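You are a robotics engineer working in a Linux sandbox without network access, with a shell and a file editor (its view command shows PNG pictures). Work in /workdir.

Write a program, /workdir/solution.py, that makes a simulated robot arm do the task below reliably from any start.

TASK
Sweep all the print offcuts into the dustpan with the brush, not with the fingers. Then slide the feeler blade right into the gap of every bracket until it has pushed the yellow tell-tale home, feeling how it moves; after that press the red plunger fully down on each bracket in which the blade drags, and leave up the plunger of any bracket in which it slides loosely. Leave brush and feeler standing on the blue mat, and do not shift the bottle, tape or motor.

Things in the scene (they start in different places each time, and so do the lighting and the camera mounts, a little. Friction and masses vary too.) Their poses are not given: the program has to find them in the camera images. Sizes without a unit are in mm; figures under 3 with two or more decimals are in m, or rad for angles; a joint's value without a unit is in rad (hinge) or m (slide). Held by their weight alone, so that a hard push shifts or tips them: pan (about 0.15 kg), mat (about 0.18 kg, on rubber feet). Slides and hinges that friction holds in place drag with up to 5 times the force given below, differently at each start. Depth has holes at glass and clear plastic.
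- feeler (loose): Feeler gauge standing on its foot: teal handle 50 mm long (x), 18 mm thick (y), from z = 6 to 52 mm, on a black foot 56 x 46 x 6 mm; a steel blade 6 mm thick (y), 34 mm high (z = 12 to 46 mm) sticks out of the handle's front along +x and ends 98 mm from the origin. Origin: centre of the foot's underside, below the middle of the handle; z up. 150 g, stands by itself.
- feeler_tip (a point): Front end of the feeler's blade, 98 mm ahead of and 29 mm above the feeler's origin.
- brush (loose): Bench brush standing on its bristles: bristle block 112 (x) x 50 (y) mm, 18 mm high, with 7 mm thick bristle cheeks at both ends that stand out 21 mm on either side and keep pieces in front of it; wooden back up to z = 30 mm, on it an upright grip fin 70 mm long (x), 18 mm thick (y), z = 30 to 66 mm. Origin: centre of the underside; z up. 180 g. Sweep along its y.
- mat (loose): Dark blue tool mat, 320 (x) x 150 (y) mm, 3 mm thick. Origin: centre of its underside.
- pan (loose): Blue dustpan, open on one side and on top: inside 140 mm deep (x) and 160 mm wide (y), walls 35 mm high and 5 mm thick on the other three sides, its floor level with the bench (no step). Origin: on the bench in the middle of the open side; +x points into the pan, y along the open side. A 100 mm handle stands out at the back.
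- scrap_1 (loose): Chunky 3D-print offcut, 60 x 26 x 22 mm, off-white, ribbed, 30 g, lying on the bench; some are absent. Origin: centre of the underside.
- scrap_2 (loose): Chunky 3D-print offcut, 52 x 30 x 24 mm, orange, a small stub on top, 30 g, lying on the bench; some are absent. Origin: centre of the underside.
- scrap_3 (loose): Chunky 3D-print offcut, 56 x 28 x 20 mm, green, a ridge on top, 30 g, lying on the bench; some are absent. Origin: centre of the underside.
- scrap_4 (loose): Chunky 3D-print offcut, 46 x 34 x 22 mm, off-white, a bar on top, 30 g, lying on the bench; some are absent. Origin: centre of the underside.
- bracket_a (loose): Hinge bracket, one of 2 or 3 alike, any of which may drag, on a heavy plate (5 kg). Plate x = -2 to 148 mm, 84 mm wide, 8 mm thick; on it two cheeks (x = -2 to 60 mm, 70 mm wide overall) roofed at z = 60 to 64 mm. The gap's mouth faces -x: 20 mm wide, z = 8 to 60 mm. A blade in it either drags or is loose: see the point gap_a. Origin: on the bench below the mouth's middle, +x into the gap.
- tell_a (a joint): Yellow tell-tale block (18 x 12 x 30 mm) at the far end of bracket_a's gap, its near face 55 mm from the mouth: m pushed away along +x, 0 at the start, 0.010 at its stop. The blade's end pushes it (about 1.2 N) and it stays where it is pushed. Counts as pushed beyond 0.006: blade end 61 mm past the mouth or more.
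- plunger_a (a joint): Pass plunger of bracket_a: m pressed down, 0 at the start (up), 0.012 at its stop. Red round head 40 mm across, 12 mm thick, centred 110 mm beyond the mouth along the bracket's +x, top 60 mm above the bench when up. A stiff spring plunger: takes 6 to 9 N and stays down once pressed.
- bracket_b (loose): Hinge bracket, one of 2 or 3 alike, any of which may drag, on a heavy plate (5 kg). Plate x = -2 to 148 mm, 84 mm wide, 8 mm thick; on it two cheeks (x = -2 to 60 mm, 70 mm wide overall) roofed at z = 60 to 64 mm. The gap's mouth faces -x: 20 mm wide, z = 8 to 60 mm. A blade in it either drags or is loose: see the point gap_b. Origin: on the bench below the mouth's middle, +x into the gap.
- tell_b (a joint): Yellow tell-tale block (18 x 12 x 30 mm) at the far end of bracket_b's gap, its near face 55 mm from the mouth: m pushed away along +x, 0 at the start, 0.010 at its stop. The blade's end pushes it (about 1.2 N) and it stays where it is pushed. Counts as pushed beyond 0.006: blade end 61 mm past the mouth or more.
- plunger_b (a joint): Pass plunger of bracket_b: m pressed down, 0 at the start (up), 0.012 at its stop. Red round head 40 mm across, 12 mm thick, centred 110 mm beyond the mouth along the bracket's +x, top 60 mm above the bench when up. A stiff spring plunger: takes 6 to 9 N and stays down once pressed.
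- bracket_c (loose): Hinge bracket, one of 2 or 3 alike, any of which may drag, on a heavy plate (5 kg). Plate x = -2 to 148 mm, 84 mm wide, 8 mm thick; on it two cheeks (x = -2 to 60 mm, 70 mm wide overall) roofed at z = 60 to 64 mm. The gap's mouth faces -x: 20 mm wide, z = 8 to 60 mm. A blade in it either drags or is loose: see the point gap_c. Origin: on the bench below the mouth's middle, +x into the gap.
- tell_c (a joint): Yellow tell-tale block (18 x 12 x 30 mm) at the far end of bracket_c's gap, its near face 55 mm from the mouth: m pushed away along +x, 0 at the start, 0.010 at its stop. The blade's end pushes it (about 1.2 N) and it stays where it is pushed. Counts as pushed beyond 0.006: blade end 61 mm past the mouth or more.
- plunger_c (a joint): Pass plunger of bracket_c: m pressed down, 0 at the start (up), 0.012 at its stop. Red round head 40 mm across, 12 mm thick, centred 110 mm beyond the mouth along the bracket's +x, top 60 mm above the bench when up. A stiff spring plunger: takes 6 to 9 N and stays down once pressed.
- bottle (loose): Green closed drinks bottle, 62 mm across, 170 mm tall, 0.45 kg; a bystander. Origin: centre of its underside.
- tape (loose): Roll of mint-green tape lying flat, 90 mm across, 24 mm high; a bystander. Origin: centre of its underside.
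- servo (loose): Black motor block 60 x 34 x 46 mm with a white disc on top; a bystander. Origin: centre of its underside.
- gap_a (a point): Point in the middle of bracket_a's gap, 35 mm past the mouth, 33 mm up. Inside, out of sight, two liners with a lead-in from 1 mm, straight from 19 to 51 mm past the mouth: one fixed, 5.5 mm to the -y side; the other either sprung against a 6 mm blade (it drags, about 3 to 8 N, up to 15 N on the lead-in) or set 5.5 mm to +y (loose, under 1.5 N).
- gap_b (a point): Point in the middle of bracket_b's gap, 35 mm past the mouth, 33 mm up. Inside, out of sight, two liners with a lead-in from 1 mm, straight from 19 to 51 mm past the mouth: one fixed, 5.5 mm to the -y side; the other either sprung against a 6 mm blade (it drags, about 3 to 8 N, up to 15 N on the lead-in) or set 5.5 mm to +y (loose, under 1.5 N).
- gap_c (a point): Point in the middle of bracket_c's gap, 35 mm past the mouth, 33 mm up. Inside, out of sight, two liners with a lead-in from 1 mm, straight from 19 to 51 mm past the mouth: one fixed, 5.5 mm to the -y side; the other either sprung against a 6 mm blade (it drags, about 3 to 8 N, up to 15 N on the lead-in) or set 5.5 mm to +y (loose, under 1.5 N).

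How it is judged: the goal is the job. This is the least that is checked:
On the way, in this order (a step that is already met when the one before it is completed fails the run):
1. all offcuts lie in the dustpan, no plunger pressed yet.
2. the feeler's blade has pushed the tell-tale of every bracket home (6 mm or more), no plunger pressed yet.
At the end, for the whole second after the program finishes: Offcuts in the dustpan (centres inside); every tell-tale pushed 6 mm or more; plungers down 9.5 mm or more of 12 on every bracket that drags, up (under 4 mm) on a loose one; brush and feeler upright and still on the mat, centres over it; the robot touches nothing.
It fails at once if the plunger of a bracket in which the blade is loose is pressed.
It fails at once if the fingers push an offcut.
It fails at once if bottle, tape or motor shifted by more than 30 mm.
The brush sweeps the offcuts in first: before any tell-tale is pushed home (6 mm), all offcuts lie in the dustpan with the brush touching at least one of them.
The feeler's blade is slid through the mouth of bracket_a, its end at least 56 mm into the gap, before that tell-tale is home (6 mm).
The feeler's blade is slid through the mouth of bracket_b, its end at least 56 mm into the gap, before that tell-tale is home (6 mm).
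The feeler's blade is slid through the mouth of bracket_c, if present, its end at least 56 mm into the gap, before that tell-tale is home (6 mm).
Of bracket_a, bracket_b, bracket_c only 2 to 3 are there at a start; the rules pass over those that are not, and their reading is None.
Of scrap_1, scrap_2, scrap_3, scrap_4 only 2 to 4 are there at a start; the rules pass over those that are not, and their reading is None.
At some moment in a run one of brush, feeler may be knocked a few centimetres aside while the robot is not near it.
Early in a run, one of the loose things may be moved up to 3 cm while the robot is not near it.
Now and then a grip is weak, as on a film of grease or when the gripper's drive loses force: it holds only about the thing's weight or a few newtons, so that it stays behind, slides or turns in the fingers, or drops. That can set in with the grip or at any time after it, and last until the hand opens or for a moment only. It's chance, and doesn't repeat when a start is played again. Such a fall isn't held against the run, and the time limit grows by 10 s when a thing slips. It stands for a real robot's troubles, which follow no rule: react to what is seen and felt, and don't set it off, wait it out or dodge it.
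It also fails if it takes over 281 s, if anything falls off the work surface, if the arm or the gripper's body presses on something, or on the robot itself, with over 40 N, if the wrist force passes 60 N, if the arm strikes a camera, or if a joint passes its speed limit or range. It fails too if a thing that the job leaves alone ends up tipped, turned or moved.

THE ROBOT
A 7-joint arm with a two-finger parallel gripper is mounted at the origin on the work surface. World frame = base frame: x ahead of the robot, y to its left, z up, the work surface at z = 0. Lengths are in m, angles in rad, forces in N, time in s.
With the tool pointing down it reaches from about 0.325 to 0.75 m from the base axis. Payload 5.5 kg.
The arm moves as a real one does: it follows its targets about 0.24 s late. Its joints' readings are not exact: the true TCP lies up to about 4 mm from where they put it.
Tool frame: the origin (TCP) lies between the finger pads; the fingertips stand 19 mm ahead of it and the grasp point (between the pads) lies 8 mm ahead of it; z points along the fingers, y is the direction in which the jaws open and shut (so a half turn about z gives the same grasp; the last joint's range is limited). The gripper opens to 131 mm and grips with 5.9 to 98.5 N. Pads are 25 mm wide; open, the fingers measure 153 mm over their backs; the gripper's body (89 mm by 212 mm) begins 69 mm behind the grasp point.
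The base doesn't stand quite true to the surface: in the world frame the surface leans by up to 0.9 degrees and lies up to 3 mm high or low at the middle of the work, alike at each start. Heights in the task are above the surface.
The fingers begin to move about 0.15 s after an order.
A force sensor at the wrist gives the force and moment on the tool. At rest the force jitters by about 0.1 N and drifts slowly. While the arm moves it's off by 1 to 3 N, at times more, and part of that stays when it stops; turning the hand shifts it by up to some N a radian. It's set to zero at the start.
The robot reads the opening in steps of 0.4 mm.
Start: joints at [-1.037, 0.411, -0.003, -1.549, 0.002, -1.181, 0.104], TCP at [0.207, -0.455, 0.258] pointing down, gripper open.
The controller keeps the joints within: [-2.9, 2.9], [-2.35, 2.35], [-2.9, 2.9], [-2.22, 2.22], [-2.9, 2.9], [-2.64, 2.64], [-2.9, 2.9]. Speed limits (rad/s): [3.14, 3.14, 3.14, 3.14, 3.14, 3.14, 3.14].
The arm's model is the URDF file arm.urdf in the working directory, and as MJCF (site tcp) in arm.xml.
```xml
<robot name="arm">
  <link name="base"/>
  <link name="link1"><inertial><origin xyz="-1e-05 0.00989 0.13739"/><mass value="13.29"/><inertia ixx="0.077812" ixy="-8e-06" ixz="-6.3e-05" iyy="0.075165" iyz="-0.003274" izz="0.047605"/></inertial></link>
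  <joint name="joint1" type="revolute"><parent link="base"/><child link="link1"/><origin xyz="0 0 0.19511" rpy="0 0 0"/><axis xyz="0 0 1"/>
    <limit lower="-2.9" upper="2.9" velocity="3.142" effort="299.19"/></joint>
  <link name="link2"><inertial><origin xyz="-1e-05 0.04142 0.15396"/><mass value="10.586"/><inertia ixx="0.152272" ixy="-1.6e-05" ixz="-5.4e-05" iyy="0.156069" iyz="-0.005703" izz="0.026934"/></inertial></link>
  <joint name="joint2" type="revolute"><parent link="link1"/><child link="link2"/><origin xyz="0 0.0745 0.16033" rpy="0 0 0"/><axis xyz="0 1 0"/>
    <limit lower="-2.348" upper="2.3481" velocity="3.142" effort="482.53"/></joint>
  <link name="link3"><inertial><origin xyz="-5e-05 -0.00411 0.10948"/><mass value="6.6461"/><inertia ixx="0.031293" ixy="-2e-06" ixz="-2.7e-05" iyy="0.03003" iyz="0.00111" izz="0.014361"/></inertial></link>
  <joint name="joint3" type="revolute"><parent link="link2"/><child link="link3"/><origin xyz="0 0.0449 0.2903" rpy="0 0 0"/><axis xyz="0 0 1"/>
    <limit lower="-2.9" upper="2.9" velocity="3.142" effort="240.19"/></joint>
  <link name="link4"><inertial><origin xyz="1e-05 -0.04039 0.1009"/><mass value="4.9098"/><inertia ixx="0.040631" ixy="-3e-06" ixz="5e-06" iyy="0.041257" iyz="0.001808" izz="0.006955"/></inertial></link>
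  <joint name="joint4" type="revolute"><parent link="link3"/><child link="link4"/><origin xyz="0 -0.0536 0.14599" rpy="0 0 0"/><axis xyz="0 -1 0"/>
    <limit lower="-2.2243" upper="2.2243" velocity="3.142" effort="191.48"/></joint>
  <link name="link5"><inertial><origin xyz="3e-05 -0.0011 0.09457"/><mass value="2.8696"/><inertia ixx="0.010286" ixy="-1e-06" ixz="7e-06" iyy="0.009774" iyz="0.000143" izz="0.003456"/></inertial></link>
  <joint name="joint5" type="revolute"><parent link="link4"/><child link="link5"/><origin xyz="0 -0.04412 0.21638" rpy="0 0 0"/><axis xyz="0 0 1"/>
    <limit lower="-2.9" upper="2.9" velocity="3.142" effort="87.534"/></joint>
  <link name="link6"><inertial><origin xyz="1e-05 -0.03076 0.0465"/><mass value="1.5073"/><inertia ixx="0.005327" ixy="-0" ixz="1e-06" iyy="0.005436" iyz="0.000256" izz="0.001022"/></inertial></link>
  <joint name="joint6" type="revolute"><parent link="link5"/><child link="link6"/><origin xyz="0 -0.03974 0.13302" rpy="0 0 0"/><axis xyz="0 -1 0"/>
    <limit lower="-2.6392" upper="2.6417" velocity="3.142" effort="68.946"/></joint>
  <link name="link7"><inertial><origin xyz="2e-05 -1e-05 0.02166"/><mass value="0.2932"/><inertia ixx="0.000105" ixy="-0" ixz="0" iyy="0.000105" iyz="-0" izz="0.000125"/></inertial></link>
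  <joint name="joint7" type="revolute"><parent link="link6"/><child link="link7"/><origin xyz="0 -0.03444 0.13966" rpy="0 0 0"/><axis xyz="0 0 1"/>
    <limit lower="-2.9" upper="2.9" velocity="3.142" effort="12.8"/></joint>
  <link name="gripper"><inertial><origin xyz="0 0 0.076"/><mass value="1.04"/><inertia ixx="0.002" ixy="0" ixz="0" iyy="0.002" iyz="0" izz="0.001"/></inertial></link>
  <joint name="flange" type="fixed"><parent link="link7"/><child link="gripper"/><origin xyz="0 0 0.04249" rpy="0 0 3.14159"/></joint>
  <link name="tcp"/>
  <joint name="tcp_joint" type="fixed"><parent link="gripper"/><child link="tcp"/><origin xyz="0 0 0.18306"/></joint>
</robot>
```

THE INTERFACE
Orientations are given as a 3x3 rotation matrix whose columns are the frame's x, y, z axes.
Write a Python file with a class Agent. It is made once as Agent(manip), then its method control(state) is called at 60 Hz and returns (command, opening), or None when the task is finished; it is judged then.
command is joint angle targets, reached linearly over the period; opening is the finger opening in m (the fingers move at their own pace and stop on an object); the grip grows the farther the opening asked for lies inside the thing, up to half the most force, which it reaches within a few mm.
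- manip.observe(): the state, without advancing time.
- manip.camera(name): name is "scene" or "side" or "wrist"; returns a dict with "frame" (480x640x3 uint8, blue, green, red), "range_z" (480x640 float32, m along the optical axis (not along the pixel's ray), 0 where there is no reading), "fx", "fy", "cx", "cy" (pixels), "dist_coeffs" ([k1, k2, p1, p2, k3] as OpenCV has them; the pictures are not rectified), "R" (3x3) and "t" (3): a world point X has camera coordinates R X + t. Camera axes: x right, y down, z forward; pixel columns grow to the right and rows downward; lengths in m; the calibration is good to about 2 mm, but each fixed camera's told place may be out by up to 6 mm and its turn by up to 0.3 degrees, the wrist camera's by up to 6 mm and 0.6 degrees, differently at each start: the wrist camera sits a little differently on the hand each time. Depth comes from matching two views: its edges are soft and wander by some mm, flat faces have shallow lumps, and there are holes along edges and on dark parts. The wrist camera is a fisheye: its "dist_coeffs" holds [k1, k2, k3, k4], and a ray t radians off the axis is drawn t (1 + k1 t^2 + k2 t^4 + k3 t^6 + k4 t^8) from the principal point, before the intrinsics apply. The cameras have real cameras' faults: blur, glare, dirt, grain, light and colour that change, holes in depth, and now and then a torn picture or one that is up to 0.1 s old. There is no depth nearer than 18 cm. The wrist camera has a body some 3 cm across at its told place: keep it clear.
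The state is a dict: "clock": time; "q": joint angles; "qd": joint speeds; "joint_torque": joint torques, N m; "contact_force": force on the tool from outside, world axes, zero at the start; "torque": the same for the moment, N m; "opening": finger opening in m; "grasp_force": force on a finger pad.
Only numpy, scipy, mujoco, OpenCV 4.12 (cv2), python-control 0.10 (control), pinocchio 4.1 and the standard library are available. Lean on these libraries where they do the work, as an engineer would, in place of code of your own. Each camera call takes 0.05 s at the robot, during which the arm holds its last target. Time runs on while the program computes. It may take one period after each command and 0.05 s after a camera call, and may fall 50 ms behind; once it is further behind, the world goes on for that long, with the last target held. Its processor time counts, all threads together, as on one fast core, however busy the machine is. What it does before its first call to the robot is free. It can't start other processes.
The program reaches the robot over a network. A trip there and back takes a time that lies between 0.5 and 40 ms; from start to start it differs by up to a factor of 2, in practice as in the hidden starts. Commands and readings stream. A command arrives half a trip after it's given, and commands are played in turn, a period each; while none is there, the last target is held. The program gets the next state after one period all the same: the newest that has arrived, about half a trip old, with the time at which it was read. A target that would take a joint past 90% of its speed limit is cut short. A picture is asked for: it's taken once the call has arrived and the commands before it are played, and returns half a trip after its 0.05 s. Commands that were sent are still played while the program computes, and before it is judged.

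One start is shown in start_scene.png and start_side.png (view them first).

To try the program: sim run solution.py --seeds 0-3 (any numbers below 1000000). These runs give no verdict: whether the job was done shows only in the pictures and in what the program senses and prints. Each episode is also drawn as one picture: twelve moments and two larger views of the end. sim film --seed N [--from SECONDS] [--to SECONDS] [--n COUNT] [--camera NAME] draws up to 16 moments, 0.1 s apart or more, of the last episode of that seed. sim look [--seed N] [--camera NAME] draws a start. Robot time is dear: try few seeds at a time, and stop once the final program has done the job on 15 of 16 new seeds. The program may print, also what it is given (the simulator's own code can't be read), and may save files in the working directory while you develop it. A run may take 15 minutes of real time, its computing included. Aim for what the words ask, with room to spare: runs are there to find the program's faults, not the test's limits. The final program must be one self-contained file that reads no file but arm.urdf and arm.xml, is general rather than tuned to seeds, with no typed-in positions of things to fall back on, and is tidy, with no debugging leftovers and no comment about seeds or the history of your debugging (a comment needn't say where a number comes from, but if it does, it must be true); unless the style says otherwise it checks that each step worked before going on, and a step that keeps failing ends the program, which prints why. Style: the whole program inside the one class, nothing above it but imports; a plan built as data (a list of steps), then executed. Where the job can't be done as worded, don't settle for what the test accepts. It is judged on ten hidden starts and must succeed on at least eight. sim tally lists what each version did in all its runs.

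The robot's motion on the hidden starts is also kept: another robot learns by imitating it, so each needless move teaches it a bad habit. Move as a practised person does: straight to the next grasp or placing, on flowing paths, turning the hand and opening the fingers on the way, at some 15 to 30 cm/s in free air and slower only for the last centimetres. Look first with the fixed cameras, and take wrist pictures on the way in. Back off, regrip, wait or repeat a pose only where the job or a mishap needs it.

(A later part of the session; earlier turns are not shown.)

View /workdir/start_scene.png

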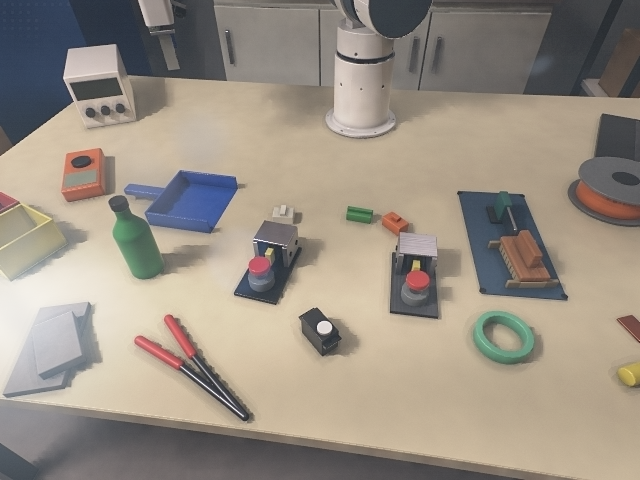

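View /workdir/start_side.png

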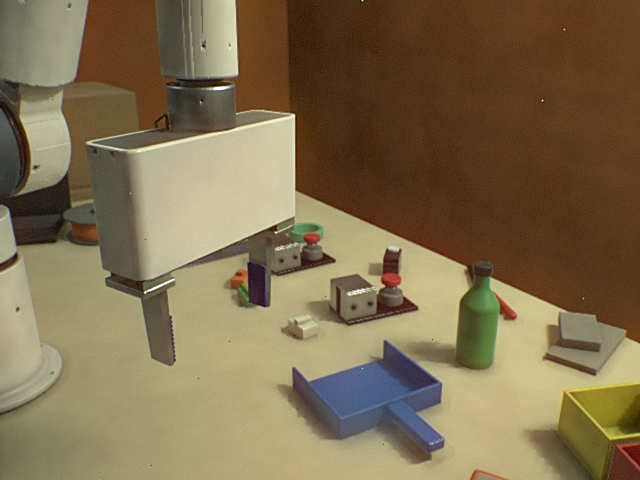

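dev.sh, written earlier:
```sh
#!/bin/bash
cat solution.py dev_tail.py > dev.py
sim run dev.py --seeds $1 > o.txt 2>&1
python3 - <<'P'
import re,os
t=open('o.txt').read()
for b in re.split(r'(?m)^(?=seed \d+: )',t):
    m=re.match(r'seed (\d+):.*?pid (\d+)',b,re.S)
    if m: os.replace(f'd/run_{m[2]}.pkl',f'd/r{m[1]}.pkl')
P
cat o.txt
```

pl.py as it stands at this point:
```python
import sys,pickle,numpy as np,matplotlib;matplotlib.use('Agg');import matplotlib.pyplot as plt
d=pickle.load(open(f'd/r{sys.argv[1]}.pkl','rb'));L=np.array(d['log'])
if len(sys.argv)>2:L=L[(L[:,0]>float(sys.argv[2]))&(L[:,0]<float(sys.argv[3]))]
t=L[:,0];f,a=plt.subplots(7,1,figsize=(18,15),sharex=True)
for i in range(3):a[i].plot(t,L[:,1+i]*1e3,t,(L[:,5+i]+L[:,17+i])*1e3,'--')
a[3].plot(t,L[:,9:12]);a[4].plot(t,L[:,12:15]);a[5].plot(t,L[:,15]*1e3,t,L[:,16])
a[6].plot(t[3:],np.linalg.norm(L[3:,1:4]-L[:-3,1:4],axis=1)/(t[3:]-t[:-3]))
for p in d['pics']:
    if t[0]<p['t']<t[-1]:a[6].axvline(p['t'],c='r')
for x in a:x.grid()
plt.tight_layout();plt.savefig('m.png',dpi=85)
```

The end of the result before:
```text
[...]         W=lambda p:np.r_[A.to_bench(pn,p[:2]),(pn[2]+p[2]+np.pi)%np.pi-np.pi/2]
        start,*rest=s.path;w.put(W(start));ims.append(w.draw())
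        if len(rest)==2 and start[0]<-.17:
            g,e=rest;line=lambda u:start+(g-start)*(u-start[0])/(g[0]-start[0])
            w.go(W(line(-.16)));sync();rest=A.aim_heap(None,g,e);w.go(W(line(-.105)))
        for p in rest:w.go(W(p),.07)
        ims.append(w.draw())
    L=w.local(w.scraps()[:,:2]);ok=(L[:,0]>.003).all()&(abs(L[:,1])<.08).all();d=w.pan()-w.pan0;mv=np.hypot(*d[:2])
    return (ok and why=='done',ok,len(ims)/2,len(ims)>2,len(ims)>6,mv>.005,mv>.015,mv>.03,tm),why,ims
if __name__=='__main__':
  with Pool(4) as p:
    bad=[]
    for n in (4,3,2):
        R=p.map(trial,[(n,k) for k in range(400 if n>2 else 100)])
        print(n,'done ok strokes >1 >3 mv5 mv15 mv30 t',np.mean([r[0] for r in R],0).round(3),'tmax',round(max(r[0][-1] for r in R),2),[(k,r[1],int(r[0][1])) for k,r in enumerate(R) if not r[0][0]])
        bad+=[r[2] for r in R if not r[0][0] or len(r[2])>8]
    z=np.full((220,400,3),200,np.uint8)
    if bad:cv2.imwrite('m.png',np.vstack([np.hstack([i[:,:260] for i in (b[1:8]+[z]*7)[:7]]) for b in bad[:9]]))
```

```bash
cd /workdir && ./dev.sh 101-101; cat mock.py; cat t7.py
```

```text
seed 101: ran (67.58 s, 0.38 s of it while the program computed)
  peaks (forces smoothed over 0.04 s; joint_speed as a share of its limit): {'wrist_N': 26.12, 'joint_speed': 0.37}
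  printed:
       0.0 s  found 2 brackets
       4.4 s     locate wrist brush [  0.5   1.3 -19.9]
       5.4 s     locate side feeler [  3.6 -10.1  87.2]
       5.9 s     play brush [-0.5 -0.6] x=0.0 z=57.1 floor -5.4/-5.4
       5.9 s     offcuts [(2272, [-126.0, -12.0]), (1896, [-219.0, -5.0]), (1764, [-304.0, -5.0]), (2016, [-396.0, -1.0])] inside 0 pan [ 0.4692 -0.2725 -1.5817]
       5.9 s     stroke [[-0.497, 0.0, 0.0], [-0.065, 0.0, 0.0], [-0.02, 0.0, 0.0]]
       7.2 s     play brush [ 0.  -0.8] x=0.5 z=57.1 floor -5.3/-5.4
      10.8 s     offcuts [(5700, [-70.0, 1.0])] inside 896 pan [ 0.4692 -0.2725 -1.5817]
      10.8 s     aim [-0.065  0.     0.   ] [-0.02  0.    0.  ] -> [-0.02  -0.004  0.   ]
      12.6 s     locate scene pan [ -0.4 -16.  -31.6]
      12.6 s     offcuts [] inside 6028 pan [ 0.4688 -0.2885 -1.6133]
      16.2 s     play brush [ 0.5 -0.5] x=0.5 z=57.1 floor -5.4/-5.4
      17.6 s     offcuts [(548, [-8.0, 12.0])] inside 7116 pan [ 0.4688 -0.2885 -1.6133]
      18.4 s     locate wrist brush [ 0.3 -0.1  1.3]
      19.5 s     locate side feeler None
      19.9 s     play brush [ 0.  -0.5] x=0.0 z=58.1 floor -5.4/-5.4
      19.9 s     offcuts [(616, [-9.0, 11.0])] inside 6872 pan [ 0.4688 -0.2885 -1.6133]
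      19.9 s     stroke [[-0.081, -0.043, 1.047], [-0.056, 0.001, 1.047]]
      23.2 s     play brush [-0.5 -0.7] x=-0.0 z=58.1 floor -6.1/-5.4
      25.3 s     offcuts [(516, [-8.0, 48.0])] inside 7000 pan [ 0.4688 -0.2885 -1.6133]
      25.3 s     stroke [[-0.09, 0.008, 0.0], [-0.065, 0.008, 0.0], [-0.02, 0.008, 0.0]]
      26.6 s     play brush [ 0.  -0.7] x=-0.0 z=58.1 floor -6.3/-5.4
      28.6 s     locate scene pan [ -9.1 -15.4  72.1]
      28.6 s     offcuts [] inside 6948 pan [ 0.4597 -0.3039 -1.5412]
      32.2 s     play brush [-0.5 -0.5] x=-0.0 z=58.1 floor -5.4/-5.4
      33.7 s  confirm_swept: an offcut had been left outside the pan
      33.7 s     offcuts [] inside 8200 pan [ 0.4597 -0.3039 -1.5412]
      33.7 s  the offcuts are in the pan
      35.1 s     locate wrist feeler [ 3.9  0.7 17.7]
      36.4 s     locate scene brush [-20.7 -13.3 -89.4]
      36.9 s     play feeler [ 2.  -0.6] x=6.0 z=40.9 floor -5.2/-5.2
      40.1 s     play feeler [-3.  -0.4] x=4.0 z=40.9 floor -5.7/-5.2
      40.1 s     mouth [0.5838 0.1448 0.0418] moved [ 3.3  3.3 -0. ]
      45.0 s     deepest 68.5 force -18.9 side max -6.3 0.2 trim -2.6
      45.0 s  bracket 1 resists with 12.2 N going in and 11.1 N coming out: it drags
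      46.5 s     play feeler [-3.5 -0.4] x=4.0 z=40.9 floor -6.0/-5.7
      46.5 s  gauge: the feeler has shifted in the fingers
      48.4 s     locate wrist feeler [-2.   0.1  5.4]
      50.0 s     play feeler [-1.  -0.1] x=6.0 z=41.6 floor -6.0/-6.0
      51.2 s     play feeler [ 0.5 -0.2] x=7.0 z=41.6 floor -6.0/-6.0
      51.2 s     mouth [ 0.5674 -0.0008 -0.0332] moved [ 2.8  4.1 10.2]
      55.8 s     deepest 65.2 force -17.5 side max -7.2 0.6 trim -2.8
      55.8 s  bracket 2 resists with 11.8 N going in and 12.4 N coming out: it drags
      57.7 s     play feeler [ 0.  -0.2] x=7.0 z=41.6 floor -5.3/-6.0
      62.4 s  plunger 1 pressed by 11.8 mm
      65.1 s  plunger 2 pressed by 11.9 mm
      65.8 s  job done
    pid 25351
seed 101 drawn, picture: /workdir/pics/film_43_101.png
1 run
import numpy as np, mujoco, cv2, sys
SZ=[(.060,.026,.022),(.052,.030,.024),(.056,.028,.020),(.046,.034,.022)]
def turn(a): return np.array([[np.cos(a),-np.sin(a)],[np.sin(a),np.cos(a)]])
def layout(r,n):
    while 1:
        P=np.c_[r.uniform(.435,.48,n),r.uniform(-.16,.125,n),r.uniform(-np.pi,np.pi,n)]
        if min(np.hypot(*(P[i,:2]-P[j,:2])) for i in range(n) for j in range(i))>.072:break
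    ids=r.permutation(4)[:n]
    return P[np.argsort(-P[:,1])],[SZ[i] for i in ids],np.array([r.uniform(.465,.495),r.uniform(-.3,-.27),-np.pi/2+r.uniform(-.12,.12)])
class World:
    def __init__(s,P,S,pan,mu=.5,mub=.7):
        b=''.join(f'<body pos="{p[0]} {p[1]} {z[2]/2}" euler="0 0 {p[2]}"><freejoint/><geom type="box" size="{z[0]/2} {z[1]/2} {z[2]/2}" mass=".03" friction="{mu}"/></body>' for p,z in zip(P,S))
        x=f'''<mujoco><compiler angle="radian"/><option timestep=".004" cone="elliptic" impratio="3"/><default><geom solref=".01 1"/></default><worldbody><geom type="plane" size="2 2 .1" friction="{mu}"/>{b}
        <body pos="{pan[0]} {pan[1]} 0" euler="0 0 {pan[2]}"><freejoint/><geom type="box" size=".0725 .0025 .0175" pos=".0725 .0825 .0175" mass=".05" friction="{mu}"/><geom type="box" size=".0725 .0025 .0175" pos=".0725 -.0825 .0175" mass=".05" friction="{mu}"/><geom type="box" size=".0025 .08 .0175" pos=".1425 0 .0175" mass=".05" friction="{mu}"/></body>
        <body pos="0 0 .003" gravcomp="1"><joint type="slide" axis="1 0 0" armature="100"/><joint type="slide" axis="0 1 0" armature="100"/><joint axis="0 0 1" armature="10"/><geom type="box" size=".056 .025 .015" pos="0 0 .015" friction="{mub}"/><geom type="box" size=".0035 .046 .009" pos=".0525 0 .009" friction="{mub}"/><geom type="box" size=".0035 .046 .009" pos="-.0525 0 .009" friction="{mub}"/></body>
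        </worldbody></mujoco>'''
        s.m=mujoco.MjModel.from_xml_string(x);s.d=mujoco.MjData(s.m);s.n=len(P);s.S=S;s.pan0=pan.copy()
    def pose(s,i):
        q=s.d.qpos[7*i:7*i+7];return np.array([q[0],q[1],2*np.arctan2(q[6],q[3])])
    def scraps(s): return np.array([s.pose(i) for i in range(s.n)])
    def pan(s): return s.pose(s.n)
    def brush(s): return s.d.qpos[-3:].copy()
    def put(s,b): s.d.qpos[-3:]=b
    def go(s,b,v=.1):
        a=s.brush();T=max(np.hypot(*(b-a)[:2])/v,abs(b[2]-a[2])/1.,.004);n=int(T/.004)+1
        s.d.qvel[-3:]=(b-a)/(n*.004);mujoco.mj_step(s.m,s.d,n)
        s.d.qvel[-3:]=0
    def corners(s,i):
        p=s.pose(i);z=s.S[i];return np.array([[1,1],[1,-1],[-1,-1],[-1,1]])*z[:2]/2@turn(p[2]).T+p[:2]
    def local(s,X): p=s.pan();return (X-p[:2])@turn(p[2])
    def draw(s):
        im=np.full((220,400,3),255,np.uint8)
        def poly(X,c):cv2.fillPoly(im,[np.c_[(X[:,1]+.5)*550,(X[:,0]-.28)*550].round().astype(np.int32)],c)
        mujoco.mj_kinematics(s.m,s.d)
        for g in range(1,s.m.ngeom):
            R=s.d.geom_xmat[g].reshape(3,3)[:2,:2];poly(np.array([[1,1],[1,-1],[-1,-1],[-1,1]])*s.m.geom_size[g,:2]@R.T+s.d.geom_xpos[g,:2],[(0,160,0),(0,120,255),(120,120,120),(200,0,200)][g-1] if g<=s.n else (255,0,0) if g<=s.n+3 else (0,60,120))
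        return im
def simple(w):
    P=w.scraps();pan=w.pan();u=turn(pan[2])[:,0];yaw=pan[2]+np.pi/2
    x=P[:,0].mean()
    w.put([x,P[0,1]+.085,0]);w.go(np.array([x,-.12,0]));w.go(np.r_[pan[:2]-.06*u,yaw])
    for d in np.arange(-.06,.0,.004):
        w.go(np.r_[pan[:2]+d*u,yaw])
        if max(w.local(w.corners(i))[:,0].max() for i in range(w.n))>.137:break
if __name__=='__main__':
    for n in (2,3,4):
        r=np.random.default_rng(n);res=[];ims=[]
        for k in range(100):
            w=World(*layout(r,n),mu=r.uniform(.3,.8),mub=r.uniform(.5,1));simple(w)
            L=w.local(w.scraps()[:,:2]);ok=(L[:,0]>.005).all()&(abs(L[:,1])<.08).all();mv=np.hypot(*(w.pan()-w.pan0)[:2])
            res.append((ok,mv>.005))
            if not ok or mv>.005:ims.append(w.draw())
        print(n,np.mean(res,0))
    ims=(ims+[ims[0]*0]*24)[:24];cv2.imwrite('m.png',np.vstack([np.hstack(ims[i:i+4]) for i in range(0,24,4)]))
from t3 import *
import io,contextlib
def score(f):
    lo,hi=0,1
    for _ in range(7):
        m=(lo+hi)/2
        if f(m):lo=m
        else:hi=m
    return round(lo,2)
for s in range(16):
    d=pickle.load(open(f'd/s{s}.pkl','rb'))
    with contextlib.redirect_stdout(io.StringIO()):A=boot(d)
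    v=A.view('scene',d['scene'][1]);w=A.view('wrist',d['wrist'][1]);sd=A.view('side',d['side'][1])
    print(s,*[(k,[score(lambda m:len(A.match(v,k,*A.WORKSPACE,y,.5,b,m))>=n) for n in ns]) for k,y,b,ns in[('bracket',0,0,(2,3)),('brush',0,.003,(1,2)),('feeler',0,.003,(1,2)),('pan',-1.57,0,(1,2))]],
      [score(lambda m:A.locate(u,k,A.things[k],m) is not None) for u,k in((v,'mat'),(w,'pan'),(sd,'pan'))])
```

```bash
cd /workdir && cat > t9.py <<'P'
import pickle,sys,cv2,numpy as np
d=pickle.load(open(f'd/r{sys.argv[1]}.pkl','rb'))
ims=[]
for t,(st,ins),th in d['oc']:
    im=np.full((300,300,3),255,np.uint8)
    P=lambda X:np.round(np.c_[150+X[:,0]*1000,150-X[:,1]*1000]).astype(np.int32)
    for c in st:
        for p in P(c):cv2.circle(im,tuple(p),1,(0,0,255),-1)
    for p in P(ins):cv2.circle(im,tuple(p),1,(0,160,0),-1)
    cv2.polylines(im,[P(np.array([[0,.08],[.14,.08],[.14,-.08],[0,-.08]]))],True,(255,0,0))
    cv2.putText(im,f'{t:.1f}',(5,15),0,.5,(0,0,0));ims.append(im)
ims=(ims+[ims[0]*0]*8)[:8]
top=np.vstack([np.hstack(ims[:4]),np.hstack(ims[4:])])
cr=[]
for p in d['pics']:
    if p['name']=='scene' and 12<p['t']<34:
        f=cv2.imdecode(p['shot']['frame'],1)[165:245,140:260];f=cv2.resize(f,(300,200),interpolation=cv2.INTER_CUBIC);cv2.putText(f,f"{p['t']:.1f}",(5,15),0,.5,(0,0,255));cr.append(f)
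cr=(cr+[cr[0]*0]*8)[:8]
cv2.imwrite('m.png',np.vstack([top,np.hstack(cr[:4]),np.hstack(cr[4:])]))
P
python3 t9.py 101
```

View /workdir/m.png

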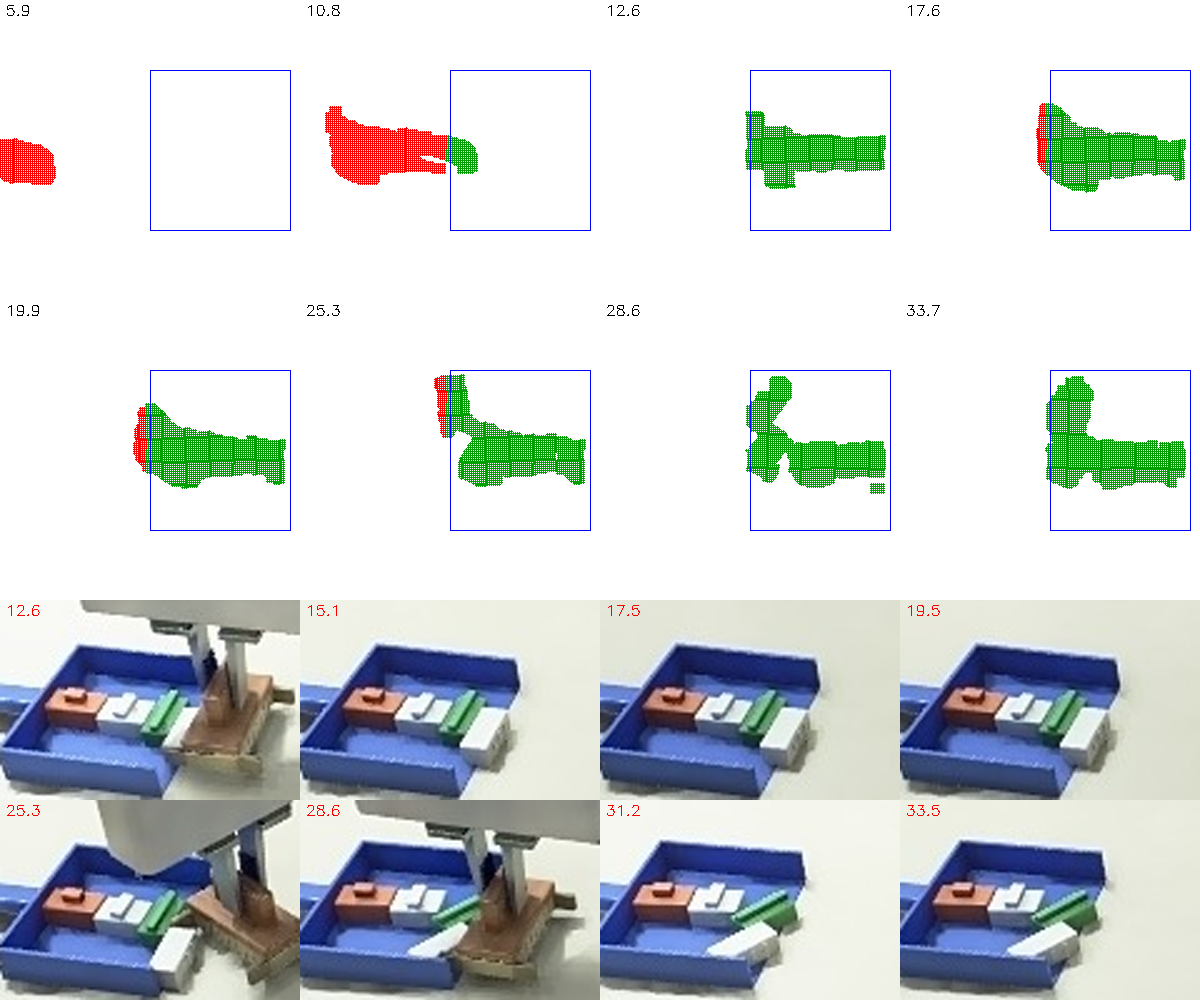

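```bash
cd /workdir && nproc && cat > pol.py <<'P'
from mock import *
from multiprocessing import Pool
import itertools,time
def run(a):
    n,k,pol=a;r=np.random.default_rng(1000*n+k)
    P,S,pan=layout(r,n)
    w=World(P,S,pan,mu=r.uniform(.3,.8),mub=r.uniform(.5,1))
    L=w.local(P[:,:2])+r.normal(size=(n,2))*.002
    W=lambda p:np.r_[pan[:2]+turn(pan[2])@np.array(p[:2]),pan[2]+p[2]+np.pi/2]
    c=np.polyfit(np.r_[L[:,0],[-.065]*2],np.r_[L[:,1],0,0],1,w=np.r_[np.ones(n),5,5]);h=np.arctan(c[0])
    line=lambda x:np.polyval(c,x)
    x0=L[0,0]-.08;kind=pol[0]
    pts=[]
    if kind in('straight','end'):pts=[(x0,line(x0),h)]
    if kind=='diag':
        s=np.sign(L[0,1]-line(L[0,0])-(L[-1,1]-line(L[-1,0])))or 1
        pts=[(x0,line(x0)-s*pol[1]*1.3,h),(L[-1,0]-.15,line(L[-1,0]-.15)+s*pol[1],h)]
    if kind=='weave':
        e=L[:,1]-line(L[:,0]);sg=(-1.)**np.arange(n) if pol[2]==0 else np.array([1,-1,-1,1.])[:n] if pol[2]==1 else np.array([1,1,-1,-1.])[:n]
        s=np.sign(e@sg);xs=L[:,0]-.05-.025*np.arange(n)
        pts=[(x0,L[0,1]-s*pol[1],h)]+[(xs[i],L[i,1]-s*sg[i]*pol[1],h) for i in range(n) if xs[i]<-.16]
    if kind=='yaw':
        pts=[(x0,line(x0),h+pol[1]),(-.16,line(-.16),h+pol[2])]
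    w.put(W(pts[0]))
    for p in pts[1:]:w.go(W(p),.12)
    if pts[-1][0]<-.16:w.go(W((-.16,line(-.16),h)),.12)
    def heap():
        return np.vstack([w.local(w.corners(i)) for i in range(n)])-w.local(w.brush()[:2])
    H=heap();H=H[H[:,0]>0];side=np.clip(-(H[:,1].max()+H[:,1].min())/2,-.016,.016)
    depth=np.clip(.143-H[:,0].max(),-.065,-.017)
    train=depth<-.03
    if kind=='end' and train:
        last=np.argmin(w.local(w.scraps()[:,:2])[:,0]);Y=w.local(w.scraps()[:,:2])[:,1];s=np.sign(Y[last]-(Y.sum()-Y[last])/(n-1))
        _,dy,dyaw,xa,xb,fin=pol
        w.go(W((xa,side-s*dy*fin,0)),.1);w.go(W((xb,side+s*dy,s*dyaw)),.07)
        H=heap();H=H[H[:,0]>0];side=np.clip(-(H[:,1].max()+H[:,1].min())/2,-.016,.016)
        depth=np.clip(.143-H[:,0].max(),-.065,-.017)
    else:w.go(W((-.105,side*.5,h/2)),.1)
    w.go(W((-.065,side,h/4)),.07);w.go(W((depth,side,0)),.07)
    L=w.local(w.scraps()[:,:2]);ok=(L[:,0]>.008).all()&(abs(L[:,1])<.08).all();mv=np.hypot(*(w.pan()-w.pan0)[:2])
    return ok and mv<.01,train,depth<-.03,(not ok) and depth>=-.03,mv>.01
if __name__=='__main__':
  pols=eval(sys.argv[1])
  with Pool(4) as p:
    for pol in pols:
        print(pol,*[np.mean(p.map(run,[(n,k,pol) for k in range(300)]),0).round(2) for n in eval(sys.argv[2])],flush=True)
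P
echo ok train stilltrain spill moved; time python3 pol.py "[('straight',)]+[('diag',a) for a in(.01,.02,.03)]+[('weave',a,m) for m in(0,1,2) for a in(.01,.017,.024)]+[('yaw',a,b) for a,b in((.3,.3),(.5,0),(.4,-.4))]" "(4,3)"
```

```text
4
ok train stilltrain spill moved
('straight',) [0.67 0.05 0.05 0.27 0.07] [0.87 0.   0.   0.11 0.02]
('diag', 0.01) [0.63 0.04 0.04 0.33 0.07] [0.84 0.   0.   0.15 0.01]
('diag', 0.02) [0.56 0.03 0.03 0.4  0.07] [0.82 0.01 0.01 0.16 0.03]
('diag', 0.03) [0.5  0.02 0.02 0.46 0.07] [0.78 0.   0.   0.21 0.03]
('weave', 0.01, 0) [0.65 0.08 0.08 0.27 0.07] [0.9  0.01 0.01 0.1  0.02]
('weave', 0.017, 0) [0.63 0.07 0.07 0.3  0.07] [0.91 0.01 0.01 0.09 0.01]
('weave', 0.024, 0) [0.62 0.05 0.05 0.32 0.07] [0.92 0.01 0.01 0.07 0.01]
('weave', 0.01, 1) [0.64 0.06 0.06 0.29 0.06] [0.86 0.   0.   0.14 0.01]
('weave', 0.017, 1) [0.66 0.06 0.06 0.27 0.06] [0.83 0.01 0.01 0.15 0.01]
('weave', 0.024, 1) [0.63 0.03 0.03 0.33 0.06] [0.82 0.01 0.01 0.18 0.01]
('weave', 0.01, 2) [0.58 0.05 0.05 0.37 0.08] [0.87 0.01 0.01 0.12 0.02]
('weave', 0.017, 2) [0.53 0.06 0.06 0.42 0.08] [0.84 0.01 0.01 0.14 0.01]
('weave', 0.024, 2) [0.52 0.02 0.02 0.44 0.07] [0.82 0.   0.   0.16 0.02]
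('yaw', 0.3, 0.3) [0.32 0.03 0.03 0.61 0.18] [0.69 0.   0.   0.24 0.13]
('yaw', 0.5, 0) [0.58 0.02 0.02 0.38 0.09] [0.85 0.   0.   0.12 0.04]
('yaw', 0.4, -0.4) [0.44 0.04 0.04 0.51 0.15] [0.65 0.   0.   0.35 0.06]

real	7m9.730s
user	26m54.967s
sys	0m1.740s
```

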